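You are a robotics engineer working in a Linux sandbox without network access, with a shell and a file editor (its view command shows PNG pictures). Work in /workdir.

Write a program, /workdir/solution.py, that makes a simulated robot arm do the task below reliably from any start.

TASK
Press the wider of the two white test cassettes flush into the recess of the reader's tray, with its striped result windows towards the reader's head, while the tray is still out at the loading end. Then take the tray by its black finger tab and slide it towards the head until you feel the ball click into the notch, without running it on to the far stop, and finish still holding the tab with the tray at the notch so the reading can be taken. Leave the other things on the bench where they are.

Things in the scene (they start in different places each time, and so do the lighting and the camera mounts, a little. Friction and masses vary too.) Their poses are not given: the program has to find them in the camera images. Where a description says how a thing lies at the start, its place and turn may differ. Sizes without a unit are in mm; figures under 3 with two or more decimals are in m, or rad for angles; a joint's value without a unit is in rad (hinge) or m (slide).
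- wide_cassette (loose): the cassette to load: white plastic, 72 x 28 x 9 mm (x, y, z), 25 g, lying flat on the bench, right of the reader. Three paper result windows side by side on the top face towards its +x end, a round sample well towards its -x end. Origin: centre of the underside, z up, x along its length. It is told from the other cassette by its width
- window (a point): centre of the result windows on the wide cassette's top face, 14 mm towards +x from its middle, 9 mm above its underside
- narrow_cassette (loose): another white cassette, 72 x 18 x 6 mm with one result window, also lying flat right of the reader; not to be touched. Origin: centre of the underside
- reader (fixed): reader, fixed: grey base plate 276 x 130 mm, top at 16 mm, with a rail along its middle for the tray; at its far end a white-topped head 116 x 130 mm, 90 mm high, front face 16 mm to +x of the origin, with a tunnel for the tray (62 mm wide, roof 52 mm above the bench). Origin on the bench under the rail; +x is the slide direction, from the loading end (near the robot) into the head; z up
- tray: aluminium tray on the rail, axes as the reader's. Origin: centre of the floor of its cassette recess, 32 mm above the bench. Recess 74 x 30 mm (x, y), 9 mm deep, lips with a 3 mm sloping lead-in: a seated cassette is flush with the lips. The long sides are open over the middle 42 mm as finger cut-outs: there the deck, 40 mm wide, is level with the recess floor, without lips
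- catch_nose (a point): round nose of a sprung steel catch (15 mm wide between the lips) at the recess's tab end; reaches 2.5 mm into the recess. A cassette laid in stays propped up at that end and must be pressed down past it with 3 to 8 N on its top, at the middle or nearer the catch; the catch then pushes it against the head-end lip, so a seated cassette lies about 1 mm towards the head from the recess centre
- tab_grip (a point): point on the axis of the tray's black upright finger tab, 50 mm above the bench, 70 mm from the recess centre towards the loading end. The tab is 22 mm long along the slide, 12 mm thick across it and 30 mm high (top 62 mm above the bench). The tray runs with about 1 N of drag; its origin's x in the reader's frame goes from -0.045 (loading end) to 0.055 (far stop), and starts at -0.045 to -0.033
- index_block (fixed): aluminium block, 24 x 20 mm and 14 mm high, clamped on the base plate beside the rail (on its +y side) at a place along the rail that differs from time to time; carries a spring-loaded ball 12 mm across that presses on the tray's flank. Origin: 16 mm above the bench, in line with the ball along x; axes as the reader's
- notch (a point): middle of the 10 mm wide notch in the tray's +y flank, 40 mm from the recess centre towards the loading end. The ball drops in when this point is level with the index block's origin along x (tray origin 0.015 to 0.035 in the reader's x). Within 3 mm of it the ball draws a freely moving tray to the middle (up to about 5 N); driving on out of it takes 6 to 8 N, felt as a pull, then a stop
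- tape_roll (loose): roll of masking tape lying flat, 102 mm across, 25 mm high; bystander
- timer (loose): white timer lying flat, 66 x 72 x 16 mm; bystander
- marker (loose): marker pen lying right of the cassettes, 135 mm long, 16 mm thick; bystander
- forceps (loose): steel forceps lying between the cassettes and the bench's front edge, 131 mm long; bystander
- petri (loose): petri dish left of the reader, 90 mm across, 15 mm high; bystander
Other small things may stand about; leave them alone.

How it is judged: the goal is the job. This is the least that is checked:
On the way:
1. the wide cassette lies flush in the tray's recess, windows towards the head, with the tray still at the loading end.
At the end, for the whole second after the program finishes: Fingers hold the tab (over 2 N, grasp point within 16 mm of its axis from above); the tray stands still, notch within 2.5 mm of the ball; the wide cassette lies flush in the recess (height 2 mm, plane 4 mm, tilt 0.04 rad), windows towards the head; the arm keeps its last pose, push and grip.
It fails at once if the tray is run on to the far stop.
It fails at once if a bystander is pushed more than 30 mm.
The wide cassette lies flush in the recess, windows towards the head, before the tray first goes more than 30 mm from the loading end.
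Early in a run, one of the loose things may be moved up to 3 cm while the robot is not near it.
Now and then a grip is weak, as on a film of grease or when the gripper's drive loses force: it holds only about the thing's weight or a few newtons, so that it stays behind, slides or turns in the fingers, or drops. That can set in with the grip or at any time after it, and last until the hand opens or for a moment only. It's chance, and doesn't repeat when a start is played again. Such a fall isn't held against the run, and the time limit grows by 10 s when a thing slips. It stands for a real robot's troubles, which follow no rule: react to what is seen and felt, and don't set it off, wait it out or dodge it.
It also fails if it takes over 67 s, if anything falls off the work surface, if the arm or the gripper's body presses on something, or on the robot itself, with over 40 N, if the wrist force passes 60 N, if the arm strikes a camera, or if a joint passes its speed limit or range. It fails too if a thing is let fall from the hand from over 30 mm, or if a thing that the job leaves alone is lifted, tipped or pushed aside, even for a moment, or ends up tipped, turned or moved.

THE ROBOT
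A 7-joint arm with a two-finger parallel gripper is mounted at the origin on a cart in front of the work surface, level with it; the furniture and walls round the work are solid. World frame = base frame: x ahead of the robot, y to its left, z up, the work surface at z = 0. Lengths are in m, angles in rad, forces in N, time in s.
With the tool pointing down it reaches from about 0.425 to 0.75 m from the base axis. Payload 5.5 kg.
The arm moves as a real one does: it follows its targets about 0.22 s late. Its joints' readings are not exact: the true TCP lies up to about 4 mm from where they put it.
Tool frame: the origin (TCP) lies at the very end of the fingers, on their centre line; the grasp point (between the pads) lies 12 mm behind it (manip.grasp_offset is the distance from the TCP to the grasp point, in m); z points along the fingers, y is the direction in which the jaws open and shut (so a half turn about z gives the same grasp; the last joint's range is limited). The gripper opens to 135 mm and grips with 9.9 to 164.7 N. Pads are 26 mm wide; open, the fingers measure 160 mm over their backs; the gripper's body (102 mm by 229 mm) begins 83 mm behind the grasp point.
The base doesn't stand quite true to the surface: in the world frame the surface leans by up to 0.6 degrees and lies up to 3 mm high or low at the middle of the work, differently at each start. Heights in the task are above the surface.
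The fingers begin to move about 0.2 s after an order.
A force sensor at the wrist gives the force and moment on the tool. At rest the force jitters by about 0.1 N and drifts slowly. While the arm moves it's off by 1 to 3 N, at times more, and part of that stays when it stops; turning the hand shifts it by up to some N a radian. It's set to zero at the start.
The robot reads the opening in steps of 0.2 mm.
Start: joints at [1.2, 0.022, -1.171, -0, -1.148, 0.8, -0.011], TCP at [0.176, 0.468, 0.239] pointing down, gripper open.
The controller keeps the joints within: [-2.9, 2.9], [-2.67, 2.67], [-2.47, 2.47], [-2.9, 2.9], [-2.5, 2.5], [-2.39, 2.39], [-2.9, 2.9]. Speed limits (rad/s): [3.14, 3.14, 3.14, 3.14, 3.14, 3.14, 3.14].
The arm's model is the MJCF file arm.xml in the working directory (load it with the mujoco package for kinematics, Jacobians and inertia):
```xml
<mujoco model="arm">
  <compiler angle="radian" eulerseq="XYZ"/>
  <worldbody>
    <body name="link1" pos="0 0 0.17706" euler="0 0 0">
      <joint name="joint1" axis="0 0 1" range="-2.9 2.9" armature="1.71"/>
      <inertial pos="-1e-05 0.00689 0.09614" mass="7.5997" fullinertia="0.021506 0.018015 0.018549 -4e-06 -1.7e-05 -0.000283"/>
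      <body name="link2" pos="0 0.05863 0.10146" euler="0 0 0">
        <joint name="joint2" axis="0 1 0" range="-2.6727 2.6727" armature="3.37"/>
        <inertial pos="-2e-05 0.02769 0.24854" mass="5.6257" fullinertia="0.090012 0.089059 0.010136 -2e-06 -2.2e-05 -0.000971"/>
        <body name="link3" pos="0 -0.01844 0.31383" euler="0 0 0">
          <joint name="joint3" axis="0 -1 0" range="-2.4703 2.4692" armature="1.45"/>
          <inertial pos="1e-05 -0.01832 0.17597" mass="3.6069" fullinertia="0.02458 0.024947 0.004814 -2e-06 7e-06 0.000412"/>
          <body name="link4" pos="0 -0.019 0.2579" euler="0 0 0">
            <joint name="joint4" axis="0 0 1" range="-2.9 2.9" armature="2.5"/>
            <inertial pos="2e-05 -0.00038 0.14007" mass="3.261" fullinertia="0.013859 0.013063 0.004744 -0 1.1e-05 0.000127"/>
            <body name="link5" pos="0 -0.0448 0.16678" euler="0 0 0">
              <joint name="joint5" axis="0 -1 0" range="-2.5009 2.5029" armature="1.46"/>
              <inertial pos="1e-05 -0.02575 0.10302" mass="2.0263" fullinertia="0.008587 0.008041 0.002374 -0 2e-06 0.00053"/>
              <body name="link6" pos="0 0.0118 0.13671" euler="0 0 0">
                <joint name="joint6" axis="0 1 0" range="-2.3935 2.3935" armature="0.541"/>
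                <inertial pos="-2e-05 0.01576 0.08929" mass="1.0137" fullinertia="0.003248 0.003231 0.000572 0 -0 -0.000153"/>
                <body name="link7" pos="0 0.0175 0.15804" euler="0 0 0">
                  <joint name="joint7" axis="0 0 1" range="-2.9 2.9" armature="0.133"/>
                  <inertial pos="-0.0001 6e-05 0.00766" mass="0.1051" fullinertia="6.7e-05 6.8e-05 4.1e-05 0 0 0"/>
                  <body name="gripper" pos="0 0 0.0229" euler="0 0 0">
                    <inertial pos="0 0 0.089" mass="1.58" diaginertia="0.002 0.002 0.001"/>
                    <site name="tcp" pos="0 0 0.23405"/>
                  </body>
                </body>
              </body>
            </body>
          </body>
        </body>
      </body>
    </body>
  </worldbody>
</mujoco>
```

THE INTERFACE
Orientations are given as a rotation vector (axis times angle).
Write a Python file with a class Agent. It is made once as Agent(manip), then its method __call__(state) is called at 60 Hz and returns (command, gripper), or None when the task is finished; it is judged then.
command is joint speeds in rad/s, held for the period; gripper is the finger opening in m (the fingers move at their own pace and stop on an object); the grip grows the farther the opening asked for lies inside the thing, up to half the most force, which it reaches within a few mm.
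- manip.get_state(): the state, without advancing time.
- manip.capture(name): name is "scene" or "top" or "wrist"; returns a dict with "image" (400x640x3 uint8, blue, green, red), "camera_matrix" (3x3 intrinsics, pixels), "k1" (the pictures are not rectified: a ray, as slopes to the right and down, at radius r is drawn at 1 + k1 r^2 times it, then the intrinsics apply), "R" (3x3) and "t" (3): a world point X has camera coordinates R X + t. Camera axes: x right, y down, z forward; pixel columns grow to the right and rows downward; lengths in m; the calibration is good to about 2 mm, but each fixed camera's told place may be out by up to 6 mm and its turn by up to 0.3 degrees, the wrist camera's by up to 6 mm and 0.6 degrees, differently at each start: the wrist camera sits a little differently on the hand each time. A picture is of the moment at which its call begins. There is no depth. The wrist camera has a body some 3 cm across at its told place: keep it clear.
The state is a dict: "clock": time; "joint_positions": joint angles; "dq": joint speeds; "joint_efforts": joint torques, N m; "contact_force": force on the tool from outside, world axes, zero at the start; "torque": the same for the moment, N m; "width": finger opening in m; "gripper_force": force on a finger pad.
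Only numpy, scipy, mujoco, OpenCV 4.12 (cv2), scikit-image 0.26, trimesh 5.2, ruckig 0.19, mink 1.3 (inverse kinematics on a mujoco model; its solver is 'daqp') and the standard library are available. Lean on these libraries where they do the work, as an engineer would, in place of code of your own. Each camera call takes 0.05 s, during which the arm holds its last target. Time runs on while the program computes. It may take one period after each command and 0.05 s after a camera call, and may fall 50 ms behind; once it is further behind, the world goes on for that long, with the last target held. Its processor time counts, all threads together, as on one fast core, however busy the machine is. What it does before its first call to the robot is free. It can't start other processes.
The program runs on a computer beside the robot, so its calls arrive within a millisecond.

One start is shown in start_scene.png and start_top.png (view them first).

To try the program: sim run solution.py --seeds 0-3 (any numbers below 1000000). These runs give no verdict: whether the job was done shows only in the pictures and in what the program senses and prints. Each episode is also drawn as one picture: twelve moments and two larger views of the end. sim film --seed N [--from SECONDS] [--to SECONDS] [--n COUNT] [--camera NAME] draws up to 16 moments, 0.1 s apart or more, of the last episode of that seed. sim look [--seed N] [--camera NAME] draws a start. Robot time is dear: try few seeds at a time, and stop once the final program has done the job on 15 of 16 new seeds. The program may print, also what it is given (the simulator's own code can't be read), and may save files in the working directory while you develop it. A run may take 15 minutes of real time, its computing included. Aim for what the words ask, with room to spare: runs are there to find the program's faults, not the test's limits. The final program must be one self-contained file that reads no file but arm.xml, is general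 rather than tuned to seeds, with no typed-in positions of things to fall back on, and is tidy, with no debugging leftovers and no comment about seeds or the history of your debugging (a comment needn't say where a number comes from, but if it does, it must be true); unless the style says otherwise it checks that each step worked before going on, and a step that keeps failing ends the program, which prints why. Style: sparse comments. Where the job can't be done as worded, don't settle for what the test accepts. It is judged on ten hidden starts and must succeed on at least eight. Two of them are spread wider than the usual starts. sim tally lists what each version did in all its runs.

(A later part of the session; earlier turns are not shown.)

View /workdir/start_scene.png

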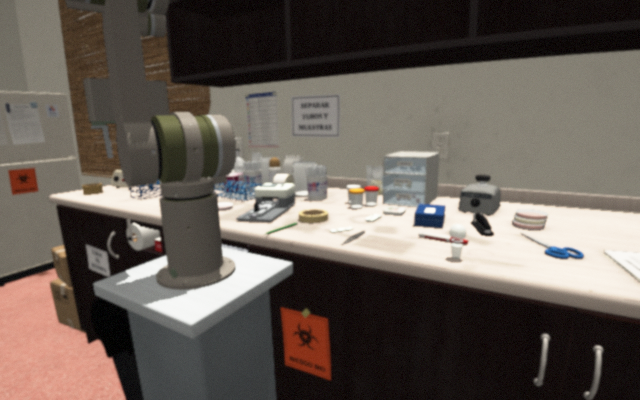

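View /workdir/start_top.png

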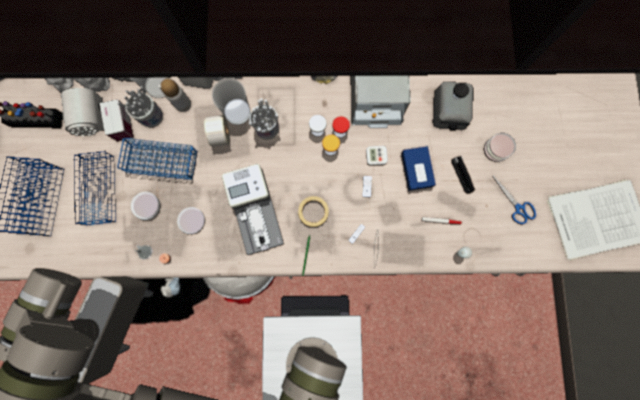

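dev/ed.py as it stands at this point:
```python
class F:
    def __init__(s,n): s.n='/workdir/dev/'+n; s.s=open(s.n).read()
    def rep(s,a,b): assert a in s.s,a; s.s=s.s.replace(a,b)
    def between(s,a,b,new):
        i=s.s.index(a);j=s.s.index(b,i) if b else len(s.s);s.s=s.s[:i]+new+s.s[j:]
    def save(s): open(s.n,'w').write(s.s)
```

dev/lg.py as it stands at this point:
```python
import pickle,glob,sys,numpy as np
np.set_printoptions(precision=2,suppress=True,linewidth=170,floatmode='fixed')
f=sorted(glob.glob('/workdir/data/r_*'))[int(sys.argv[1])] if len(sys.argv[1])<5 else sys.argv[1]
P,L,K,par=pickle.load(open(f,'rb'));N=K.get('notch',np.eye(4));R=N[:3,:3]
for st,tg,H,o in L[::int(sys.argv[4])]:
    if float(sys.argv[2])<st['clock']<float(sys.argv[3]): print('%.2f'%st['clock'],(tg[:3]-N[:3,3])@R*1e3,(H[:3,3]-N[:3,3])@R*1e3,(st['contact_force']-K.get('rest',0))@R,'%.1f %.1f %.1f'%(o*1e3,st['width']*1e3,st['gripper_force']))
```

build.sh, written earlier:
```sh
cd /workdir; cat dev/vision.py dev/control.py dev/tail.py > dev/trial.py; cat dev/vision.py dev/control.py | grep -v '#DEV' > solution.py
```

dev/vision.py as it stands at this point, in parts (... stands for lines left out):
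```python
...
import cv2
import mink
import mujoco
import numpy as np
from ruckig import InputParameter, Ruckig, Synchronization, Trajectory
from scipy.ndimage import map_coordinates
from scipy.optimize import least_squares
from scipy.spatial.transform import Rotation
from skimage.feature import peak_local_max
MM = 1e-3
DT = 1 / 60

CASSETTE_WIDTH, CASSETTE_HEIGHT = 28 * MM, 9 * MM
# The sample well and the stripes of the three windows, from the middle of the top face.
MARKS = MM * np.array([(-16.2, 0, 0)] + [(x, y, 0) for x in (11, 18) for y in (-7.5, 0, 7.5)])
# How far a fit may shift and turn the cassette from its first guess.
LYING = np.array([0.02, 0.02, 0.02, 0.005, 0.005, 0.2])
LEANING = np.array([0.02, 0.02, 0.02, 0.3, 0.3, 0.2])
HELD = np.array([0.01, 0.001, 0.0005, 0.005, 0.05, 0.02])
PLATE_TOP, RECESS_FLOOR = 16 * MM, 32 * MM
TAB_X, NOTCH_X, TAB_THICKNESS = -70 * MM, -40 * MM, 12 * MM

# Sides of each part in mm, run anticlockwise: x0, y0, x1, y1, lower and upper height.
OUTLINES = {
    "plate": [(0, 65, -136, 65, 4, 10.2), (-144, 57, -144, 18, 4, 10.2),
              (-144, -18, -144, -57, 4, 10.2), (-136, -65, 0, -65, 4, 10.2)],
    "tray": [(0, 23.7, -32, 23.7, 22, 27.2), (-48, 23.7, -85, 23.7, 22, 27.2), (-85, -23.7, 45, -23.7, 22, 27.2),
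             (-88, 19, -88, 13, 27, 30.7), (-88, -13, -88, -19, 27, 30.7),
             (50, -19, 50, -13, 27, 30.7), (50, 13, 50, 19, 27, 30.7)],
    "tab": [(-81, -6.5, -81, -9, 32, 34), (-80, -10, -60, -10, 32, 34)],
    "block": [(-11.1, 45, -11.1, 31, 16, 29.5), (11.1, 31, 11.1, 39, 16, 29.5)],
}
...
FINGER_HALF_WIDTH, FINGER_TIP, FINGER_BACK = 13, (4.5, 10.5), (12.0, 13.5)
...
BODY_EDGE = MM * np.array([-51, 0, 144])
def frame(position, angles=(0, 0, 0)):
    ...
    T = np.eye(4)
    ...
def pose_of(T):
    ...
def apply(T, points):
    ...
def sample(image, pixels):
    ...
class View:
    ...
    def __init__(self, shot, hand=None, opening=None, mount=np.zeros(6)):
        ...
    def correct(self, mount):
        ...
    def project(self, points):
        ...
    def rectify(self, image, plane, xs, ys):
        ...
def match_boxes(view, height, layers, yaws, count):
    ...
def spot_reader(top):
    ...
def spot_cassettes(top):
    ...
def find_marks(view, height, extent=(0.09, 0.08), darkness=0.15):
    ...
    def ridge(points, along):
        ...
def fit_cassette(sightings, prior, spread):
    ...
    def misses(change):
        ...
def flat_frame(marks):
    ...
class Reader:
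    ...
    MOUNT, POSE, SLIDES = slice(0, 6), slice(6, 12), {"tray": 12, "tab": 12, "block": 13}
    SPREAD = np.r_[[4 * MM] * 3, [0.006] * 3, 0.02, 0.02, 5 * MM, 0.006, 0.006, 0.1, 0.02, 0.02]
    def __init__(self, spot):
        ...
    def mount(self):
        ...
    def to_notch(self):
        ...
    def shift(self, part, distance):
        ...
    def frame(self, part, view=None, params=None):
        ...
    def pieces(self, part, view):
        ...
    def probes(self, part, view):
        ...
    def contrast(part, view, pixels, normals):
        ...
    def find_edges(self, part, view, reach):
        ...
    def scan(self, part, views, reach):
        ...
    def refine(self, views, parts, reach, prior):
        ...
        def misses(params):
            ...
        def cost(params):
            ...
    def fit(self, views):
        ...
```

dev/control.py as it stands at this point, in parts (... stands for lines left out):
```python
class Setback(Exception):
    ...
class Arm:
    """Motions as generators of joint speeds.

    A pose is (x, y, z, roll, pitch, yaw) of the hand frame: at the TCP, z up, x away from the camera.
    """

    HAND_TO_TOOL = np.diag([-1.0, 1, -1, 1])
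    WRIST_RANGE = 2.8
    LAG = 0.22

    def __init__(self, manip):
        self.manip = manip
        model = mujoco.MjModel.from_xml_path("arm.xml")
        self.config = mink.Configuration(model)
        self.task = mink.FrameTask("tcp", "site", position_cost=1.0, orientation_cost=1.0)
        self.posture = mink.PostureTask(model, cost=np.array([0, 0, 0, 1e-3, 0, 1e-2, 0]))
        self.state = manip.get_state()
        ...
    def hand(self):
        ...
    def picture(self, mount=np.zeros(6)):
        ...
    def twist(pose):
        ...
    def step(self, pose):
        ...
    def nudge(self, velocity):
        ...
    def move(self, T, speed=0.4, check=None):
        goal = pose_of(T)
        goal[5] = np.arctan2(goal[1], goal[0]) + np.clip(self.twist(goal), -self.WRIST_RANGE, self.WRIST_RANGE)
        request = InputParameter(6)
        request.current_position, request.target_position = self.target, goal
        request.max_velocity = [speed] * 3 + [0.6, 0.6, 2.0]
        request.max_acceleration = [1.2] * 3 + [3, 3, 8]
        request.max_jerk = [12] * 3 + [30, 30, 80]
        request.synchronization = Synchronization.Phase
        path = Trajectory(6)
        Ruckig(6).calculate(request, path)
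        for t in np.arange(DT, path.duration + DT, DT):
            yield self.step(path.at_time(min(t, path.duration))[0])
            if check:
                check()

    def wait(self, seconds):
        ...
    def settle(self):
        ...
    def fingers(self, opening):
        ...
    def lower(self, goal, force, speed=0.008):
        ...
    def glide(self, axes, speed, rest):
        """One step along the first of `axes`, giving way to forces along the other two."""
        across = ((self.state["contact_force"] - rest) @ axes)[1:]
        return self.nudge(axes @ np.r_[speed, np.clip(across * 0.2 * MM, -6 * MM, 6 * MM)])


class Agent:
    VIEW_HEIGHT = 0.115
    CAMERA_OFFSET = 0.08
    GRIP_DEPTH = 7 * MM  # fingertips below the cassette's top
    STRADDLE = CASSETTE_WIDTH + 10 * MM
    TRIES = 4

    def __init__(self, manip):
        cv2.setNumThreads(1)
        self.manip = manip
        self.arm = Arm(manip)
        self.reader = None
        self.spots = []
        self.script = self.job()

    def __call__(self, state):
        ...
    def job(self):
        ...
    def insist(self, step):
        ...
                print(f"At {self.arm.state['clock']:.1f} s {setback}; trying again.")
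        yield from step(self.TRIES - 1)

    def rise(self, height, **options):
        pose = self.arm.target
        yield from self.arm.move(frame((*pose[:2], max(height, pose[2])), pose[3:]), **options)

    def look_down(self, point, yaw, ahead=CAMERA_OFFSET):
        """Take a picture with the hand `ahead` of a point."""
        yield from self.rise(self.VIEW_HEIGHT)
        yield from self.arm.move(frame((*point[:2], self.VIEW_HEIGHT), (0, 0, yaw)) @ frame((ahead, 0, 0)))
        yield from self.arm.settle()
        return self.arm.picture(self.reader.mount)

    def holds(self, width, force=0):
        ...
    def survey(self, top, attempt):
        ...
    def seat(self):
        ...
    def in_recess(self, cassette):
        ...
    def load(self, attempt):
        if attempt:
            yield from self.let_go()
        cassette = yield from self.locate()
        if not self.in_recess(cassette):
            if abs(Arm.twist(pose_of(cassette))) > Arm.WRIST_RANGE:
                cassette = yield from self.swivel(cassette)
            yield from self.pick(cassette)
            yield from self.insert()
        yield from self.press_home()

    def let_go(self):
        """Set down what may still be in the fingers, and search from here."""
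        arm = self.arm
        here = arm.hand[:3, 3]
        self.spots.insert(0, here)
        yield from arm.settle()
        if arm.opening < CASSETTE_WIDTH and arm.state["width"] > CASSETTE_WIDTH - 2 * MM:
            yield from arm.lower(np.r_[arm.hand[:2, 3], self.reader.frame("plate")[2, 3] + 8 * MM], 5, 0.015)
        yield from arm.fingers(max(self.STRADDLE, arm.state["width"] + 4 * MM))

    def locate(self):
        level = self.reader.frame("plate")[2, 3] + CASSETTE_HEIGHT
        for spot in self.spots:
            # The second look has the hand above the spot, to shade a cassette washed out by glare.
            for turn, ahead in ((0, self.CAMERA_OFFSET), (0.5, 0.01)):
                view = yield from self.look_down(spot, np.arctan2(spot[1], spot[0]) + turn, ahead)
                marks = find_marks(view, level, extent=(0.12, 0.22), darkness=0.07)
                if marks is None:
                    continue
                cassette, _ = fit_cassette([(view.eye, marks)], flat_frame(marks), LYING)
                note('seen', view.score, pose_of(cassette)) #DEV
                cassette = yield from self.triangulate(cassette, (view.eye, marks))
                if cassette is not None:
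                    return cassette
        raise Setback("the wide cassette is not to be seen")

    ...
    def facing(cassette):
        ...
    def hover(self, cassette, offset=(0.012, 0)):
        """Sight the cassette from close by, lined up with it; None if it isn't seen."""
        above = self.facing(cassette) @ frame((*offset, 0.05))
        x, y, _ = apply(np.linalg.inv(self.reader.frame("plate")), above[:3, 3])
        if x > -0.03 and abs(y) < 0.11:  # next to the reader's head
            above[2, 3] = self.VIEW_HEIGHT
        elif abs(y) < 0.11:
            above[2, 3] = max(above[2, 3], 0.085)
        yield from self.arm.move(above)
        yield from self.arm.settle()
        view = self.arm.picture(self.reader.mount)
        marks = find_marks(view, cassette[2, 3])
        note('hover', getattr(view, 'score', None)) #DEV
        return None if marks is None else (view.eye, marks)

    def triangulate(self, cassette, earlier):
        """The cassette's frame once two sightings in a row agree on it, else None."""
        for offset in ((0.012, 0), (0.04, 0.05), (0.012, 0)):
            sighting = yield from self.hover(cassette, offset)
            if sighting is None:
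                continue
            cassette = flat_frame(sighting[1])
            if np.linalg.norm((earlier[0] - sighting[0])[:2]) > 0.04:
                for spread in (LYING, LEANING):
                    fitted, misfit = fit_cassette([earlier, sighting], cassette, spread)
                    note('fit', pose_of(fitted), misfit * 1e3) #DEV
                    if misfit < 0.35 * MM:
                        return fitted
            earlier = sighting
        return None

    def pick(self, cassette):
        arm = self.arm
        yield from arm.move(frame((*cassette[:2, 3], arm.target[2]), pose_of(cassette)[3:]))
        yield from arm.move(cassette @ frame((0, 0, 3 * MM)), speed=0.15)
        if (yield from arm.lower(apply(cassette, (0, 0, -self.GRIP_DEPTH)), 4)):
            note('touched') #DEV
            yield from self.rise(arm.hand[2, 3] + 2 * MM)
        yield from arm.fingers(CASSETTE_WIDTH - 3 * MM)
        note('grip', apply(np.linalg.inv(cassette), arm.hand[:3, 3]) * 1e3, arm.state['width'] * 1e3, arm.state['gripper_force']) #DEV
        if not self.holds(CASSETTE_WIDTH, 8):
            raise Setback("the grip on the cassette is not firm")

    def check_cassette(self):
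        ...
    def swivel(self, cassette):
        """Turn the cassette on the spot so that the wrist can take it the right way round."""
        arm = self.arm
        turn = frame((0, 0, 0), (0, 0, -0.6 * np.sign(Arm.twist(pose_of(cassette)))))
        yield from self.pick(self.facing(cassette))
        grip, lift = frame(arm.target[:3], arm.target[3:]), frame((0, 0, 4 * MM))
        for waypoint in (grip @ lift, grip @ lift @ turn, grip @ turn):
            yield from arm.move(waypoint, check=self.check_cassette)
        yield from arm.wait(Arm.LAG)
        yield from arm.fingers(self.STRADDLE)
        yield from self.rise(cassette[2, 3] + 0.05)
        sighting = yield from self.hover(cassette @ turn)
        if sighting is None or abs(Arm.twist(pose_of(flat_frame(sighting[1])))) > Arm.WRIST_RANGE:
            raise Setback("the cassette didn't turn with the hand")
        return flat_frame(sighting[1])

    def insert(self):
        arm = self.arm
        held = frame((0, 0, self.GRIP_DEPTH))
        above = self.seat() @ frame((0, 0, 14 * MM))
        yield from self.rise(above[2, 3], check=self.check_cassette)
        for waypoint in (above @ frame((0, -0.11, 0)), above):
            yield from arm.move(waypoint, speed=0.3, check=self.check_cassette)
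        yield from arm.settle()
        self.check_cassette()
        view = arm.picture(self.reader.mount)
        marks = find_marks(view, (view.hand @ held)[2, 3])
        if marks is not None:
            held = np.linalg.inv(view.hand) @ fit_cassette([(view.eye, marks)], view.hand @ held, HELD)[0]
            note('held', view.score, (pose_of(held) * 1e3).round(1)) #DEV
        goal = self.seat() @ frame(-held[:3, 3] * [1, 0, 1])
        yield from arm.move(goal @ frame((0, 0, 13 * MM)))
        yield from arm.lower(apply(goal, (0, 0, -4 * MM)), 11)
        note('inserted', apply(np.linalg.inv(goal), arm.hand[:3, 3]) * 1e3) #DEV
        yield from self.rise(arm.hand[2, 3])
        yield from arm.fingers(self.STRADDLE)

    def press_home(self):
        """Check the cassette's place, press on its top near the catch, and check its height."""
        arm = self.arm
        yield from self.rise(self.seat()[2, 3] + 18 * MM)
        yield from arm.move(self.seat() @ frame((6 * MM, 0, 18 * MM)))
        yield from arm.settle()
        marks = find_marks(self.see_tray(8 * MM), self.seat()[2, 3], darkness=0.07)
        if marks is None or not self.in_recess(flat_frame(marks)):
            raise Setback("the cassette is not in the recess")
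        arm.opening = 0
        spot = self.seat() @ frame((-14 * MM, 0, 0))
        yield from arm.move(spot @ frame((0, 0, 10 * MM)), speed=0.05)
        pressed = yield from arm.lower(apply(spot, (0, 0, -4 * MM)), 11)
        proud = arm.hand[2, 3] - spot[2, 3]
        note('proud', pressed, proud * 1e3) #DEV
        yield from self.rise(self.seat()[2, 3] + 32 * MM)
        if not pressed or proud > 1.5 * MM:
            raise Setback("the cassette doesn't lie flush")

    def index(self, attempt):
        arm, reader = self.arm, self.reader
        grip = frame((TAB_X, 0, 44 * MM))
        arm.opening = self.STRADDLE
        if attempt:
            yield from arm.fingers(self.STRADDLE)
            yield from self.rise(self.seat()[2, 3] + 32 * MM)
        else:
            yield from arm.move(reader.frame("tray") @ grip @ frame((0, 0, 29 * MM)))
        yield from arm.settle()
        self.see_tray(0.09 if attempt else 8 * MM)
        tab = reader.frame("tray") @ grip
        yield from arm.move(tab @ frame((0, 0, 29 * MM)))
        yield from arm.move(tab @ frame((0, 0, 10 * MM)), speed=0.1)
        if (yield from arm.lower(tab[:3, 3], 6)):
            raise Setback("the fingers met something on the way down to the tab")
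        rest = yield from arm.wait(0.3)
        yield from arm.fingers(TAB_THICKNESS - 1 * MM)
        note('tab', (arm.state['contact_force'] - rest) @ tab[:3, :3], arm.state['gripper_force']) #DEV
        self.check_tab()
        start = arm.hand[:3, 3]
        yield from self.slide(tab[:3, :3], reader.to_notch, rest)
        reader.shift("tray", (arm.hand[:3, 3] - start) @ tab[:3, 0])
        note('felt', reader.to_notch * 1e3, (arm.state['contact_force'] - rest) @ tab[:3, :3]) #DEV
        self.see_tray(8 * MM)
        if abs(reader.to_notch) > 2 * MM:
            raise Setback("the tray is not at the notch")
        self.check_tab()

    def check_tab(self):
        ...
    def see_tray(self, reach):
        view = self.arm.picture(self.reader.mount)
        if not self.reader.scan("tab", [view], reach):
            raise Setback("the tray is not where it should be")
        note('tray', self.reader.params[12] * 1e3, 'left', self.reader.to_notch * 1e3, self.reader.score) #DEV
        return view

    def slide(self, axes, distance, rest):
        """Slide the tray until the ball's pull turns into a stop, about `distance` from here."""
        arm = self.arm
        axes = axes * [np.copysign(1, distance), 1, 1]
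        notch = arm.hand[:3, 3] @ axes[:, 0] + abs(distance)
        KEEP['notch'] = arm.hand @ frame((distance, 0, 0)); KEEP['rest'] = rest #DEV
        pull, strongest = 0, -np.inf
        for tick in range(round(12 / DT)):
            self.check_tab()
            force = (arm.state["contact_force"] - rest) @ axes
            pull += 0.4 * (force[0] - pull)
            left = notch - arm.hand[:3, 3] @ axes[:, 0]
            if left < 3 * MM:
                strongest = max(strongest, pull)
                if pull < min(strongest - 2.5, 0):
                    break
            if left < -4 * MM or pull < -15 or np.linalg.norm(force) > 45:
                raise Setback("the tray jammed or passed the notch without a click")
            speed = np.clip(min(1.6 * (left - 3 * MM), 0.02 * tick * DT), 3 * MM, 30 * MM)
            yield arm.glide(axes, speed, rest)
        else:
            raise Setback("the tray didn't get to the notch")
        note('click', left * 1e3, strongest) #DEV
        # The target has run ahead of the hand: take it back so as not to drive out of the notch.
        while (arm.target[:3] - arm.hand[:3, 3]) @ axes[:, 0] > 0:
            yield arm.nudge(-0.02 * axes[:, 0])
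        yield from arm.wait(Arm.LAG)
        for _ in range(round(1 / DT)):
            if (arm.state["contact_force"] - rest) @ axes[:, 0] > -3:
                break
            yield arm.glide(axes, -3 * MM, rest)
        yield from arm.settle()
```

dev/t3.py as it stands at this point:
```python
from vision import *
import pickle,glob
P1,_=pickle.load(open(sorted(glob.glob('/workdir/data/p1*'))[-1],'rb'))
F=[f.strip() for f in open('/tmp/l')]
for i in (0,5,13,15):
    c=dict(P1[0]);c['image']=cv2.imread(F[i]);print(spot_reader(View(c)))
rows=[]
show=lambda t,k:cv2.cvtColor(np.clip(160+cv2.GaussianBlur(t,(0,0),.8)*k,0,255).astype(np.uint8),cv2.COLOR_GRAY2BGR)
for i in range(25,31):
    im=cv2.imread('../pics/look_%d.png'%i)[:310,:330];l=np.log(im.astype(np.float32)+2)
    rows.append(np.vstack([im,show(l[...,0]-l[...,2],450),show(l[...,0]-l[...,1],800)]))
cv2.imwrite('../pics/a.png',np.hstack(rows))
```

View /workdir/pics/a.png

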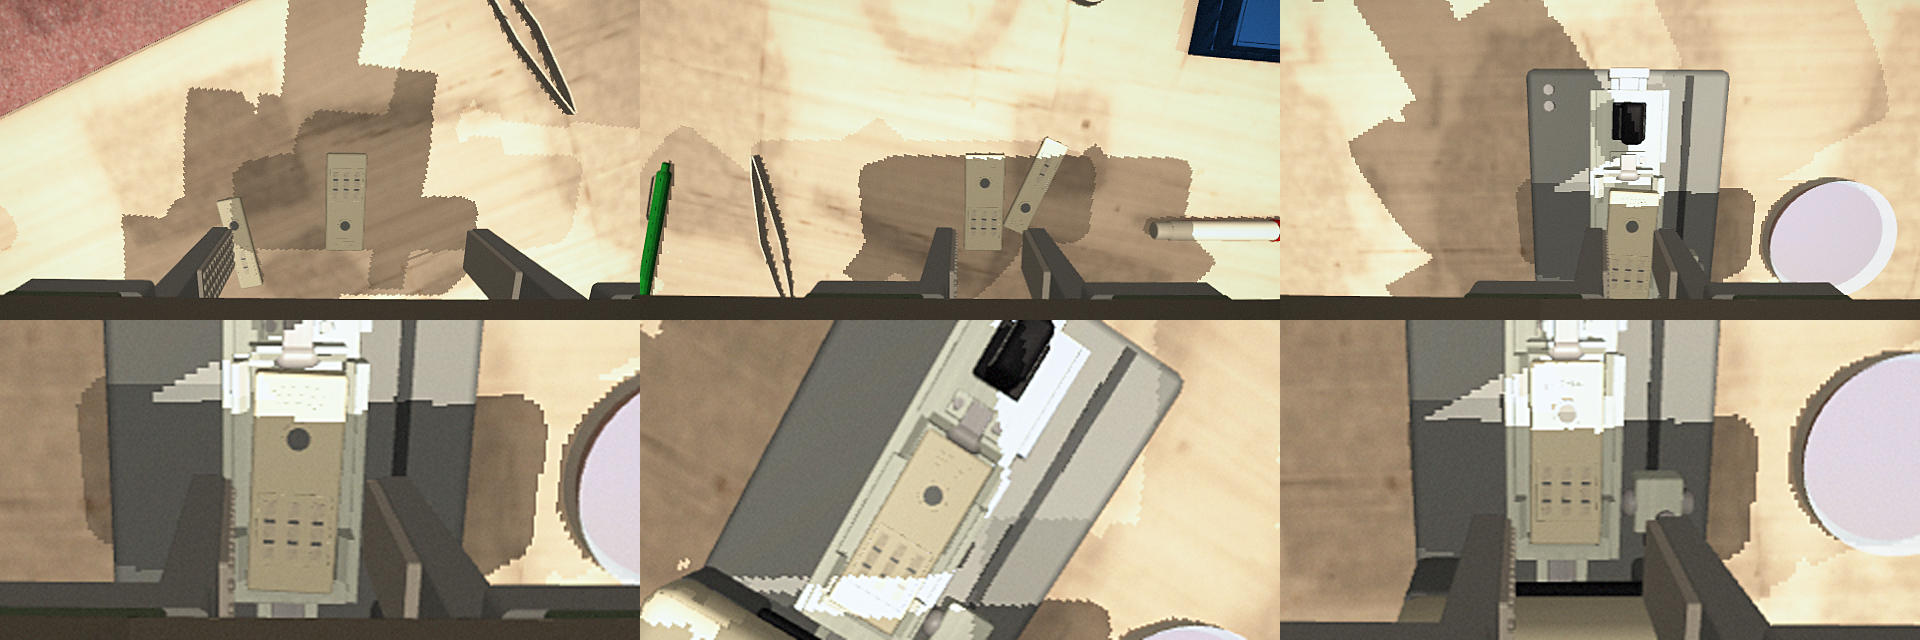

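```bash
cd /workdir/dev; python - <<'E'
from ed import F
f=F('vision.py')
f.rep("0.005, 0.05, 0.02])","0.005, 0.15, 0.02])");f.save()
f=F('control.py')
f.rep("STRADDLE = CASSETTE_WIDTH + 10 * MM","STRADDLE = CASSETTE_WIDTH + 8 * MM")
f.rep("    def locate(self):\n","    def locate(self):\n        self.arm.opening = self.STRADDLE\n")
f.between('    def hover','        view = self.arm.picture(self.reader.mount)\n        marks = find_marks(view, cassette','''    def hover(self, cassette, offset=CLOSE_BY):
        """Sight the cassette with the hand lined up with it; None if it isn't seen."""
        above = self.facing(cassette) @ frame(offset)
        yield from self.cross(above)
        yield from self.arm.move(above)
        yield from self.arm.settle()
''')
f.rep("    CAMERA_OFFSET = 0.08\n","    CAMERA_OFFSET = 0.08\n    CLOSE_BY, ASIDE = (0.008, 0, 0.045), (0.04, 0.06, 0.1)  # viewpoints in the cassette's frame\n")
f.rep("    def look_down",'''    def cross(self, T, **options):
        """Get over a pose on a level path, no lower than it."""
        yield from self.rise(T[2, 3], **options)
        yield from self.arm.move(frame((*T[:2, 3], self.arm.target[2]), pose_of(T)[3:]), **options)

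    def look_down''')
f.rep("((0.012, 0), (0.04, 0.05), (0.012, 0))","(self.CLOSE_BY, self.ASIDE, self.CLOSE_BY)")
f.between("                for spread in (LYING","            earlier = sighting",'''                lying, lying_misfit = fit_cassette([earlier, sighting], cassette, LYING)
                leaning, leaning_misfit = fit_cassette([earlier, sighting], cassette, LEANING)
                note('fit', pose_of(lying), lying_misfit * 1e3, pose_of(leaning)[3:5], leaning_misfit * 1e3) #DEV
                if leaning_misfit < 0.35 * MM:
                    leans = np.arccos(leaning[2, 2]) > 0.07 and lying_misfit > leaning_misfit + 0.1 * MM
                    return leaning if leans else lying
''')
f.between("        yield from arm.move(frame((*cassette[:2, 3], arm.target[2])","        yield from arm.fingers(CASSETTE_WIDTH - 3",'''        tips = apply(cassette, (0, 0, -self.GRIP_DEPTH))
        yield from self.cross(cassette @ frame((0, 0, 3 * MM)))
        yield from arm.move(cassette @ frame((0, 0, 3 * MM)), speed=0.15)
        if (yield from arm.lower(tips, 4)) and arm.hand[2, 3] > tips[2] + 2.5 * MM:
            raise Setback("the fingers met something beside the cassette")
''')
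f.rep('''        if not self.holds(CASSETTE_WIDTH, 8):
''','''        self.check_grip()

    def check_grip(self):
        if not self.holds(CASSETTE_WIDTH, 8):
''')
f.between("        yield from self.rise(above[2, 3], check","        yield from arm.settle()\n        self.check_cassette",'''        # From the bench come in low from the side, past the head; from near the tray, over the tab.
        if apply(np.linalg.inv(above), arm.target[:3])[1] < -0.1:
            entry = above @ frame((0, -0.11, 0))
        else:
            entry = above @ frame((0, 0, 20 * MM))
        yield from self.rise(entry[2, 3], check=self.check_grip)
        yield from arm.move(entry, speed=0.3, check=self.check_cassette)
        yield from arm.move(above, speed=0.3, check=self.check_cassette)
''')
f.rep("        goal = self.seat() @ frame(-held[:3, 3] * [1, 0, 1])\n        yield from arm.move(goal @ frame((0, 0, 13 * MM)))\n        yield from arm.lower(apply(goal, (0, 0, -4 * MM)), 11)",
"""        x, _, z, _, pitch, _ = pose_of(held)
        goal = self.seat() @ np.linalg.inv(frame((x, 0, z), (0, pitch if abs(pitch) > 0.04 else 0, 0)))
        yield from arm.move(frame((0, 0, 13 * MM)) @ goal)
        yield from arm.lower(goal[:3, 3] - (0, 0, 4 * MM), 11)""")
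f.rep("frame((-14 * MM, 0, 0))","frame((-9 * MM, 0, 0))")
f.rep("        if not self.in_recess(cassette):\n","        if self.jammed or not self.in_recess(cassette):\n")
f.rep("        if not pressed or proud > 1.5 * MM:\n","        self.jammed = not pressed or proud > 1.5 * MM\n        if self.jammed:\n")
f.rep("        self.spots = []\n","        self.spots = []\n        self.jammed = False\n")
f.rep("TAB_THICKNESS - 1 * MM","TAB_THICKNESS - 0.6 * MM")
f.rep("across * 0.2 * MM, -6 * MM, 6 * MM","across * 0.25 * MM, -9 * MM, 9 * MM")
f.rep("min(1.6 * (left - 3 * MM), 0.02 * tick * DT), 3 * MM, 30 * MM)","min(left - 3 * MM, 0.015 * (tick * DT - 0.6)), 3 * MM, 22 * MM)")
f.between("        yield from arm.wait(Arm.LAG)\n        for _ in range(round(1 / DT))",None,"        yield from arm.settle()\n")
f.save()
E
cat > t5.py <<'E'
from vision import *
import pickle,glob
P,_=pickle.load(open(sorted(glob.glob('/workdir/data/p1*'))[-1],'rb'))
top,sc=View(P[0]),View(P[1])
cv2.imwrite('../pics/a.png',cv2.resize(np.uint8(255*(P[1]['image'][:220]/255)**.45),None,fx=2.5,fy=2.5))
for z in (.4,.45,.5,.55,.6,.65):
    x=least_squares(lambda x:top.project(np.r_[x,0,z])[1]-75,[.7]).x[0];print(z,round(x,3),(2.5*sc.project(np.array([[x,0.,z],[x,-.6,z]]))).round().tolist())
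E
python t5.py; sh build.sh && cd .. && sim run dev/trial.py --seeds 8,3,13,17
```

View /workdir/pics/a.png

```text
0.4 0.798 [[863.0, 254.0], [1283.0, 227.0]]
0.45 0.772 [[855.0, 220.0], [1285.0, 185.0]]
0.5 0.747 [[847.0, 186.0], [1288.0, 139.0]]
0.55 0.722 [[838.0, 149.0], [1290.0, 92.0]]
0.6 0.697 [[829.0, 112.0], [1292.0, 41.0]]
0.65 0.672 [[820.0, 72.0], [1294.0, -13.0]]
seed 8: ran (46.53 s, 0.96 s of it while the program computed)
  peaks (forces smoothed over 0.04 s; joint_speed as a share of its limit): {'wrist_N': 27.23, 'joint_speed': 0.63}
  printed:
    5.6 reader [ -2.3   3.5  -0.7  -2.8   4.7   7.3 529.7 258.6   1.6  -6.1   0.5 -32.4 -42.6 -11.8] [0.96 1.   1.   0.93]
    8.0 seen 0.259 [ 0.4378 -0.225   0.0106  0.      0.      2.7463]
    9.7 hover 0.554
    9.7 fit [ 0.4378 -0.2251  0.0119 -0.     -0.001   2.7436] 0.118 [-0.0032 -0.0147] 0.115
    9.7 vs seat [ -34.4 -486.4  -33.7   -5.9   -2.6 2776. ]
    12.9 grip [ 0.1162 -0.688  -6.7478] 26.969 82.349
    18.1 hover 0.531
    21.3 grip [-0.2406 -0.1312 -6.7598] 26.969 82.351
    24.9 held 0.493 [ 0.1 -0.1  7.   0.4  9.2  0.8]
    27.7 inserted [ 0.4145 -0.3034  0.8938]
    29.6 tray -41.572 left 69.793 (0.6, 0.84)
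    29.6 vs seat [ 0.4  0.1  0.   6.1 -0.5 -1.5]
    32.3 proud True 0.093
    33.9 tray -40.571 left 68.792 (0.97, 0.87)
    37.3 tab [ 0.024  -0.711   0.5204] 23.091
    44.6 click 0.166 3.51
    45.2 felt 0.123 [-2.1832  0.8823  3.3571]
    45.2 tray 28.01 left 0.211 (0.97, 0.09)
    Done: the cassette is seated and the tray is held at the notch.
    data/r_1799217902099.pkl
seed 3: ran (37.18 s, 1.09 s of it while the program computed)
  peaks (forces smoothed over 0.04 s; joint_speed as a share of its limit): {'wrist_N': 31.43, 'joint_speed': 0.78}
  printed:
    5.6 reader [  1.8   2.3  -2.7  -2.   -8.1  -0.7 528.  152.8   0.6   1.   -6.9 251.7 -38.  -19.4] [1.   1.   0.91 0.77]
    7.6 seen 0.354 [ 0.5682 -0.1616  0.0079 -0.0001 -0.0001  1.7926]
    10.1 hover 0.667
    10.1 fit [ 0.568  -0.1617  0.0084 -0.0001  0.0002  1.7933] 0.155 [-0.0054  0.0038] 0.155
    10.1 vs seat [  -2.3 -314.6  -32.6    6.8    1.4 1541.7]
    13.4 grip [-0.4036  0.0343 -6.677 ] 27.15 82.341
    16.4 held 0.694 [-0.4  0.   7.  -0.4  6.1  1. ]
    19.3 inserted [ 0.0403  0.2821 -0.4859]
    21.2 tray -37.447 left 58.068 (0.66, 0.73)
    21.2 vs seat [ 0.2  0.5 -0.  -1.   6.9 -1.4]
    24.0 proud True -0.44
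    25.6 tray -36.224 left 56.845 (0.9, 0.78)
    28.9 tab [  0.3269 -30.0998  -0.3842] 22.745
    35.3 click 0.35 4.127
    35.8 felt 0.093 [-9.4163  3.6653 11.4275]
    35.8 tray 20.482 left 0.139 (0.83, 0.08)
    Done: the cassette is seated and the tray is held at the notch.
    data/r_1799217892142.pkl
seed 13: stopped at 6.85 s: the arm or the gripper's body pressed on something with over 40 N (arm wrist1 on wall_shelf_c0) (6.85 s, 1.04 s of it while the program computed)
  peaks (forces smoothed over 0.04 s; joint_speed as a share of its limit): {'wrist_N': 14.44, 'joint_speed': 0.56}
  printed:
    5.7 reader [  2.5   3.8  -2.4   5.2   5.2   2.5 577.4 161.3   3.1   1.8  -1.7  61.  -41.4 -25.1] [1.   1.   0.98 0.58]
seed 17: ran (37.5 s, 1.02 s of it while the program computed)
  peaks (forces smoothed over 0.04 s; joint_speed as a share of its limit): {'wrist_N': 30.05, 'joint_speed': 0.7}
  printed:
    5.7 reader [  -0.9   -0.1   -4.2    0.4    2.8    7.2  533.6   88.4    4.7    5.    -0.9 -195.   -37.3  -16.5] [1.   1.   0.99 0.87]
    7.3 seen 0.375 [ 0.5601 -0.1222  0.0116 -0.     -0.0001  1.6604]
    9.8 hover 0.739
    9.8 fit [ 0.5602 -0.1222  0.0107 -0.0001 -0.0009  1.6608] 0.097 [-0.0049 -0.022 ] 0.092
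    9.8 vs seat [ 103.4 -201.4  -34.     2.2    3.6 1855.8]
    13.1 grip [-0.4184 -0.05   -6.7522] 27.15 82.348
    16.2 held 0.68 [  0.2   0.1   7.   -0.3 -20.9   0. ]
    19.2 inserted [-0.0529 -0.0915 -1.0584]
    21.1 tray -37.324 left 60.826 (0.83, 0.86)
    21.1 vs seat [ 0.3  0.3 -0.  -5.   0.9 -5.3]
    23.9 proud True -0.591
    25.4 tray -36.352 left 59.853 (0.92, 0.88)
    28.8 tab [ 0.3988 -2.324   0.9064] 22.327
    35.6 click 0.164 4.11
    36.1 felt 0.079 [-4.3031 -1.4879  6.9158]
    36.1 tray 23.387 left 0.114 (0.95, 0.09)
    Done: the cassette is seated and the tray is held at the notch.
    data/r_1799217893234.pkl
seed 3 drawn, picture: /workdir/pics/film_22_3.png
seed 8 drawn, picture: /workdir/pics/film_22_8.png
seed 13 drawn, picture: /workdir/pics/film_22_13.png
seed 17 drawn, picture: /workdir/pics/film_22_17.png
4 run
```

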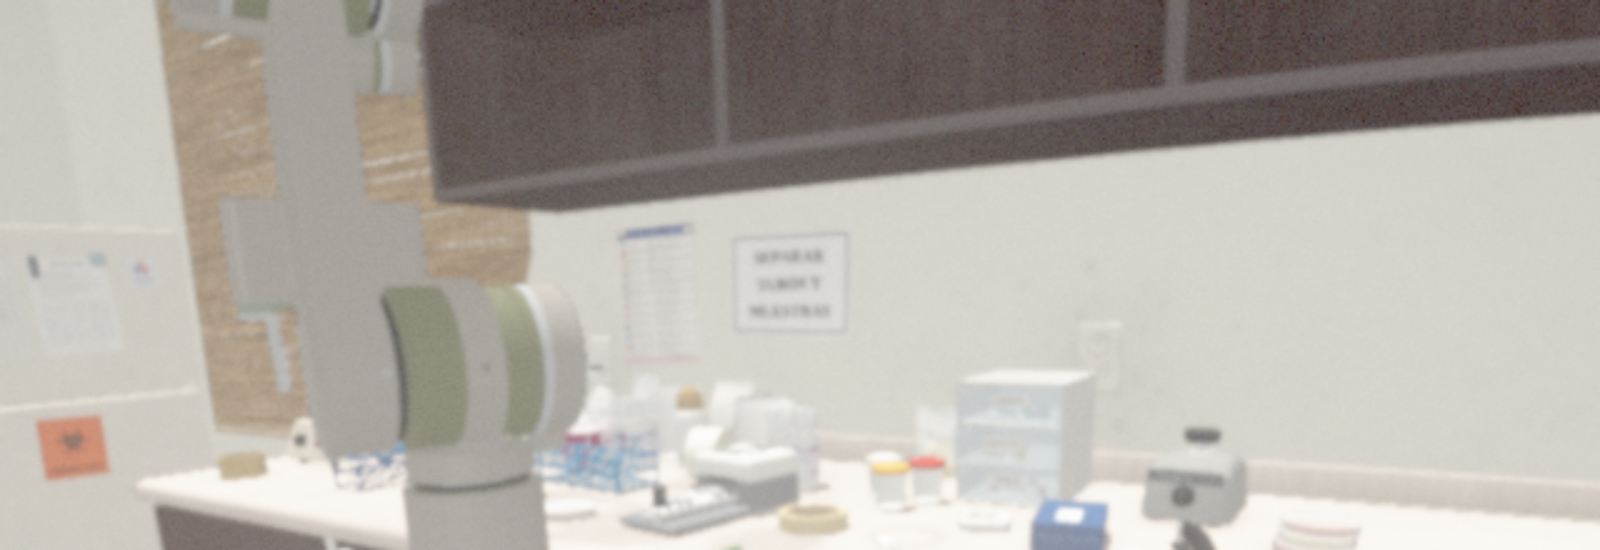

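```bash
cd /workdir; python dev/lg.py data/r_1799217892142.pkl 26.6 36 12; cd dev; cat > t6.py <<'E'
from vision import *
import pickle,glob
np.set_printoptions(precision=2,suppress=True,linewidth=170)
for f in sorted(glob.glob('../data/r_*'))[1:]:
    P,L,K,par=pickle.load(open(f,'rb'))
    if 'notch' not in K: continue
    r=Reader([0,0,0]);r.params=par.copy();T=np.linalg.inv(r.frame('plate'))
    i=[k for k,l in enumerate(L) if .01<l[3]<.012][0]
    v=View(P[-2],P[-2]['hand'],P[-2]['st']['width'],r.mount);r.params[12]=-.04;r.scan('tab',[v],.01)
    o=[]
    for part in ('tab','tray','fingers'):
        X,u,n=r.find_edges(part,v,2.5);d=((u-v.project(apply(r.frame(part,v),X)))*n).sum(1)
        o+=[np.median((d/n[:,0])[m]) for m in (n[:,0]<-.5,n[:,0]>.5) if m.any()]
    print(f[-10:],'y before/after',np.array([apply(T,L[k][2][:3,3])[1] for k in (i,i+42)])*1e3,'F',(L[i+42][0]['contact_force']-K['rest'])@T[:3,:3].T,np.array(o))
E
python t6.py
```

```text
26.74 [-56.76  -0.05   9.84] [-56.18  -0.34  11.07] [ 0.05  0.06 -0.13] 36.0 36.0 0.0
26.94 [-56.91   0.03   8.27] [-56.23  -0.34  10.36] [ 0.40  0.06 -0.00] 36.0 36.0 0.0
27.14 [-57.02   0.11   6.68] [-56.38  -0.34   8.91] [ 0.08 -0.04 -0.31] 36.0 36.0 0.0
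27.34 [-57.10   0.20   5.09] [-56.50  -0.35   7.33] [-0.06 -0.05 -0.16] 36.0 36.0 0.0
27.54 [-57.15   0.28   3.50] [-56.56  -0.28   5.77] [-0.19  0.23 -0.65] 36.0 36.0 0.0
27.74 [-57.19   0.26   1.91] [-56.59   0.09   4.25] [ 0.28 -0.24 -0.23] 36.0 36.0 0.0
27.94 [-57.24   0.21   0.32] [-56.59   0.10   2.75] [ 0.15 -0.25 -0.28] 36.0 36.0 0.0
28.14 [-57.26   0.19  -0.34] [-56.58   0.10   1.29] [ 0.33 -0.23 -0.41] 36.0 36.0 0.0
28.34 [-57.26   0.19  -0.34] [-56.60   0.78   0.59] [-0.07  0.29  0.19] 11.4 36.0 0.0
28.54 [-57.26   0.19  -0.34] [-56.80   0.80   0.07] [ 0.34 -0.18 -0.26] 11.4 36.0 0.0
28.74 [-57.26   0.19  -0.34] [-56.85   0.47  -0.00] [ -0.13 -24.61   0.11] 11.4 13.0 12.5
28.94 [-57.21   0.06  -0.34] [-56.84  -0.00   0.00] [  0.32 -30.10  -0.40] 11.4 11.9 22.7
29.14 [-56.61  -1.42  -0.35] [-56.85   0.00  -0.00] [  0.25 -30.05  -0.09] 11.4 11.9 22.7
29.34 [-56.01  -2.66   0.11] [-56.57  -0.27  -0.27] [ -1.08 -17.25  17.21] 11.4 11.9 22.1
29.54 [-55.41  -3.13   1.35] [-56.37  -0.53  -0.50] [-0.79 -4.62 31.84] 11.4 11.9 22.4
29.74 [-54.81  -3.20   2.68] [-55.84  -0.64  -0.34] [-1.05  0.21 21.29] 11.4 11.9 22.4
29.94 [-53.88  -3.17   3.45] [-55.14  -0.65  -0.18] [-0.86  0.89 11.51] 11.4 11.9 22.5
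30.14 [-52.35  -3.12   3.84] [-54.72  -0.65  -0.09] [-0.10  0.72  5.93] 11.4 11.9 22.5
30.34 [-50.23  -3.09   4.02] [-53.97  -0.70   0.07] [-0.50  2.93 -3.72] 11.4 11.9 22.7
30.54 [-47.51  -2.82   3.50] [-53.15  -0.75   0.18] [-1.29  5.35 -9.80] 11.4 11.9 22.5
30.74 [-44.18  -2.57   3.15] [-51.21  -0.73   0.12] [-1.38  4.54 -4.79] 11.4 11.9 22.5
30.94 [-40.26  -2.30   2.67] [-48.52  -0.80   0.25] [ -1.77   8.27 -12.70] 11.4 11.9 22.5
31.14 [-35.88  -1.94   2.15] [-44.57  -0.76   0.21] [-1.89  5.77 -8.78] 11.4 11.9 22.4
31.34 [-31.48  -1.72   1.76] [-39.67  -0.71   0.22] [-1.47  2.96 -9.83] 11.4 11.9 22.4
31.54 [-27.08  -1.51   1.02] [-34.12  -0.77   0.34] [ -1.69   6.23 -16.91] 11.4 11.9 22.4
31.74 [-22.68  -1.27   0.32] [-29.03  -0.73   0.27] [ -1.71   3.50 -11.80] 11.4 11.9 22.3
31.94 [-18.33  -1.10  -0.34] [-23.65  -0.72   0.29] [ -1.81   2.76 -13.21] 11.4 11.9 22.3
32.14 [-14.76  -0.99  -0.92] [-18.55  -0.70   0.26] [-1.99  1.26 -9.90] 11.4 11.9 22.3
32.34 [-12.13  -0.96  -1.31] [-14.30  -0.67   0.20] [-1.85 -0.20 -5.45] 11.4 11.9 22.3
32.54 [-10.23  -1.01  -1.42] [-11.16  -0.65   0.13] [-2.00 -1.62  0.19] 11.4 11.9 22.2
32.74 [-8.84 -1.12 -1.26] [-9.04 -0.64  0.06] [-1.55 -2.12  5.03] 11.4 11.9 22.2
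32.94 [-7.79 -1.20 -0.98] [-7.63 -0.66  0.07] [-1.27 -1.53  5.17] 11.4 11.9 22.2
33.14 [-6.98 -1.23 -0.73] [-6.61 -0.67  0.07] [-1.38 -0.48  4.71] 11.4 11.9 22.3
33.34 [-6.34 -1.24 -0.49] [-5.80 -0.68  0.08] [-1.07  0.11  4.74] 11.4 11.9 22.3
33.54 [-5.74 -1.22 -0.32] [-5.13 -0.69  0.11] [-0.52  0.48  3.04] 11.4 11.9 22.3
33.74 [-5.14 -1.18 -0.27] [-4.51 -0.69  0.15] [ 0.14  1.11 -0.22] 11.4 11.9 22.3
33.94 [-4.54 -1.10 -0.33] [-3.91 -0.77  0.18] [ 0.80  5.63 -2.59] 11.4 11.9 22.5
34.14 [-3.94 -0.83 -0.46] [-3.35 -0.77  0.18] [ 1.51  5.25 -2.16] 11.4 11.9 22.4
34.34 [-3.34 -0.57 -0.57] [-2.79 -0.76  0.17] [ 2.05  5.21 -1.48] 11.4 11.9 22.4
34.54 [-2.74 -0.32 -0.65] [-2.23 -0.76  0.16] [ 2.83  5.02 -1.82] 11.4 11.9 22.4
34.74 [-2.14 -0.07 -0.72] [-1.66 -0.74  0.17] [ 3.43  4.88 -1.76] 11.4 11.9 22.4
34.94 [-1.54  0.17 -0.75] [-1.11 -0.74  0.16] [ 3.60  4.71 -0.23] 11.4 11.9 22.4
35.14 [-0.94  0.42 -0.79] [-0.52 -0.72  0.16] [ 4.17  4.64 -1.13] 11.4 11.9 22.4
35.34 [-0.59  0.55 -0.75] [-0.29 -0.73  0.08] [-4.27  4.34  7.17] 11.4 11.9 22.4
35.54 [-0.59  0.55 -0.75] [-0.13 -0.73  0.05] [-8.53  3.73 10.28] 11.4 11.9 22.3
35.74 [-0.59  0.55 -0.75] [-0.10 -0.73  0.04] [-9.24  3.67 10.94] 11.4 11.9 22.3
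562914.pkl y before/after [-0.15 -0.76] F [ 0.49 10.86  0.48] [-0.11 -0.23  0.31  3.17]
564802.pkl y before/after [-0.14 -0.36] F [ -0.99 -15.86  -0.24] [-0.22 -0.12  0.42  0.01  0.94]
193036.pkl y before/after [-0.49 -0.01] F [-0.36 -7.96  1.63] [0.19 1.52 0.17 0.97]
197209.pkl y before/after [-0.15 -0.31] F [-0.18 -0.17 -0.23] [-0.13  0.1   0.14]
218037.pkl y before/after [-0.3  -0.33] F [ 0.23 -2.7   1.25] [-0.28  2.31  0.23 -0.09]
892142.pkl y before/after [0.85 0.07] F [  0.09 -29.8    0.05] [-0.32  1.25 -0.17  2.  ]
893234.pkl y before/after [-0.36 -0.39] F [ 0.36 -2.23  0.81] [-0.16  1.15  0.27  2.62]
902099.pkl y before/after [-0.37 -0.36] F [-0.02 -0.75  0.43] [0.05 0.75 0.18]
```

```bash
cd /workdir/dev; python - <<'E'
from ed import F
f=F('control.py')
f.rep("    LAG = 0.22\n","    LAG = 0.22\n    UNDER_CABINET = 0.745  # the wrist clears the wall cabinet while the TCP's x + z stays below this\n")
f.rep("        goal = pose_of(T)\n","        goal = pose_of(T)\n        goal[0] = min(goal[0], self.UNDER_CABINET - goal[2])\n")
f.rep("np.linalg.norm(force) > 45","np.linalg.norm(force) > 48")
f.save()
E
sh build.sh && cd .. && sim run dev/trial.py --seeds 13,1,2,4,11,22 | grep -v 'vs seat\|drawn\|printed'
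```

```text
seed 13: ran (38.24 s, 1.04 s of it while the program computed)
  peaks (forces smoothed over 0.04 s; joint_speed as a share of its limit): {'wrist_N': 27.51, 'joint_speed': 0.56}
    5.8 reader [  2.6   3.8  -2.4   5.3   5.1   2.5 577.4 161.3   3.1   1.7  -2.1  61.  -41.3 -25. ] [1.   1.   0.98 0.63]
    7.5 seen 0.272 [ 0.6193 -0.0788  0.0084 -0.0019  0.0005  0.0159]
    9.0 hover 0.456
    10.7 hover 0.413
    10.7 fit [ 0.6186 -0.0792  0.0108  0.      0.0007  0.049 ] 0.13 [0.0003 0.0106] 0.129
    14.7 grip [ 0.0815 -0.0119 -6.7744] 26.969 82.352
    17.3 held 0.513 [ 0.1 -0.1  7.  -0.1  7.3 -1.3]
    20.1 inserted [-0.1335  0.6306 -0.0367]
    22.0 tray -41.131 left 56.106 (0.75, 0.6)
    24.8 proud True -0.34
    26.4 tray -39.884 left 54.859 (0.77, 0.69)
    29.8 tab [-0.6858  2.4622 -0.1335] 22.409
    36.3 click -0.095 4.095
    36.9 felt -0.236 [-5.3047 -0.7974  8.161 ]
    36.9 tray 15.024 left -0.049 (0.84, 0.08)
    Done: the cassette is seated and the tray is held at the notch.
    data/r_1799218289295.pkl
seed 1: ran (38.12 s, 1.02 s of it while the program computed)
  peaks (forces smoothed over 0.04 s; joint_speed as a share of its limit): {'wrist_N': 32.02, 'joint_speed': 0.62}
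    5.5 reader [ -3.7   4.4  -0.3  -3.4  -1.   -3.2 506.3 249.8   1.7   1.1   4.8 320.4 -41.4 -21.6] [1.   1.   1.   0.93]
    7.4 seen 0.361 [ 0.4704 -0.0836  0.0098 -0.0001  0.     -2.2882]
    10.0 hover 0.57
    10.0 fit [ 0.4704 -0.0837  0.0104 -0.     -0.0002 -2.2878] 0.091 [-0.002  -0.0043] 0.091
    13.3 grip [ 0.3514  0.3978 -6.5772] 27.15 82.349
    16.7 held 0.703 [-0.3 -0.1  7.  -0.3 -3.  -1.3]
    19.7 inserted [ 0.4094  0.3404 -0.3049]
    21.6 tray -41.046 left 59.443 (0.58, 0.62)
    24.2 proud True 0.321
    25.8 tray -39.445 left 57.843 (0.77, 0.61)
    29.2 tab [ 0.2215 -6.5025  0.8314] 22.252
    36.2 click -0.08 4.084
    36.8 felt -0.171 [-3.9975 -1.4386  8.5322]
    36.8 tray 18.484 left -0.087 (0.74, 0.08)
    Done: the cassette is seated and the tray is held at the notch.
    data/r_1799218289880.pkl
seed 2: ran (39.64 s, 1.02 s of it while the program computed)
  peaks (forces smoothed over 0.04 s; joint_speed as a share of its limit): {'wrist_N': 26.83, 'joint_speed': 0.64}
    5.8 reader [   0.3    6.3    2.1   -0.2    5.5    5.4  590.4  161.     3.2    2.5   -4.5 -151.7  -44.9  -15.7] [1.   1.   0.96 0.73]
    8.5 seen 0.322 [ 0.436  -0.3724  0.0083 -0.0001 -0.0004  3.0966]
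    11.2 hover 0.617
    11.2 fit [ 0.4361 -0.3725  0.0073 -0.0003 -0.0001  3.0953] 0.108 [-0.0107 -0.0023] 0.107
    14.5 grip [-0.0798  0.0687 -6.7669] 27.15 82.354
    18.2 held 0.634 [ 0.   0.1  7.1 -0.2 -4.4  0.4]
    21.2 inserted [-0.1102  0.2491 -0.5351]
    23.1 tray -44.898 left 69.179 (0.84, 0.85)
    25.8 proud True -0.124
    27.4 tray -43.596 left 67.877 (0.96, 0.86)
    30.8 tab [-0.4704  0.5474 -0.1335] 23.041
    37.7 click 0.075 4.327
    38.3 felt 0.029 [-3.0708 -0.7941  6.4645]
    38.3 tray 24.228 left 0.054 (0.89, 0.09)
    Done: the cassette is seated and the tray is held at the notch.
    data/r_1799218292170.pkl
seed 4: ran (37.85 s, 1.0 s of it while the program computed)
  peaks (forces smoothed over 0.04 s; joint_speed as a share of its limit): {'wrist_N': 31.84, 'joint_speed': 0.63}
    5.7 reader [  0.2  -0.7   4.2  -3.6  -0.6  -5.5 561.9 150.    4.5  -6.1   6.3  52.  -37.4 -20.7] [1.   1.   0.96 0.85]
    7.9 seen 0.19 [ 0.5304 -0.2605  0.017  -0.0006  0.0001  1.2841]
    10.3 hover 0.936
    10.3 fit [ 0.5308 -0.2604  0.014  -0.0007  0.0004  1.2844] 0.166 [-0.0258  0.0096] 0.163
    13.6 grip [-0.5157 -0.0731 -6.604 ] 27.15 82.35
    16.8 held 0.733 [ 0.2 -0.1  7.1  0.   5.4  1.1]
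    19.6 inserted [-0.1856 -0.0697 -0.1843]
    21.6 tray -37.281 left 56.612 (0.73, 0.67)
    24.3 proud True -0.051
    25.9 tray -35.862 left 55.193 (0.8, 0.75)
    29.3 tab [-0.0162 -3.8797  1.1227] 22.569
    35.9 click 0.026 4.407
    36.5 felt -0.091 [-5.383  -4.1718  8.9735]
    36.5 tray 19.522 left -0.191 (0.86, 0.08)
    Done: the cassette is seated and the tray is held at the notch.
    data/r_1799218288674.pkl
seed 11: ran (38.21 s, 0.96 s of it while the program computed)
  peaks (forces smoothed over 0.04 s; joint_speed as a share of its limit): {'wrist_N': 30.44, 'joint_speed': 0.64}
    5.6 reader [  1.2   6.1   3.   -1.8   6.6   3.7 585.5 205.3  -1.2  -8.   -2.4 317.2 -47.6 -20.9] [1.   1.   1.   0.93]
    7.9 seen 0.285 [ 0.5381 -0.2152  0.008  -0.     -0.0002 -2.2808]
    10.4 hover 0.826
    10.4 fit [ 0.5382 -0.2154  0.0089  0.0003  0.0003 -2.2823] 0.121 [0.0127 0.0056] 0.119
    13.6 grip [-0.0484  0.1515 -6.7568] 27.15 82.348
    17.1 held 0.421 [ -0.1   0.1   7.   -0.6  -1.  -14.9]
    20.0 inserted [-0.071   0.2346  0.0553]
    21.9 tray -47.07 left 66.208 (0.74, 0.84)
    24.6 proud True 0.119
    26.2 tray -45.377 left 64.516 (0.95, 0.81)
    29.5 tab [ -0.3175 -12.7351   0.1379] 22.472
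    36.3 click 0.22 5.734
    36.9 felt 0.147 [-3.335  -6.469   5.3551]
    36.9 tray 18.865 left 0.274 (0.93, 0.08)
    Done: the cassette is seated and the tray is held at the notch.
    data/r_1799218329593.pkl
seed 22: ran (38.28 s, 1.03 s of it while the program computed)
  peaks (forces smoothed over 0.04 s; joint_speed as a share of its limit): {'wrist_N': 33.24, 'joint_speed': 0.63}
    5.8 reader [  0.9   4.4   2.1   3.9   1.2  -3.3 602.8  84.2  -0.   -7.1   1.9 158.8 -47.4 -18.5] [1.   1.   1.   0.98]
    7.8 seen 0.411 [ 0.535  -0.2523  0.0091  0.      0.0001 -3.1154]
    10.7 hover 0.858
    10.7 fit [ 0.535  -0.2524  0.0095  0.0001  0.0003 -3.115 ] 0.102 [0.0042 0.0059] 0.102
    13.9 grip [-0.108   0.029  -6.7298] 27.15 82.351
    17.7 held 1.019 [ 0.1 -0.   7.   0.3  0.8  0.4]
    20.6 inserted [-0.1484 -0.042  -0.4263]
    22.6 tray -47.361 left 68.906 (0.88, 0.8)
    25.2 proud True 0.263
    26.8 tray -45.805 left 67.349 (0.96, 0.85)
    30.3 tab [  0.2652 -18.6426  -0.1701] 22.587
    36.4 click 0.159 3.426
    36.9 felt -0.311 [-5.8882  3.0524 11.2248]
    36.9 tray 21.878 left -0.333 (0.96, 0.11)
    Done: the cassette is seated and the tray is held at the notch.
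    data/r_1799218331247.pkl
6 run
```

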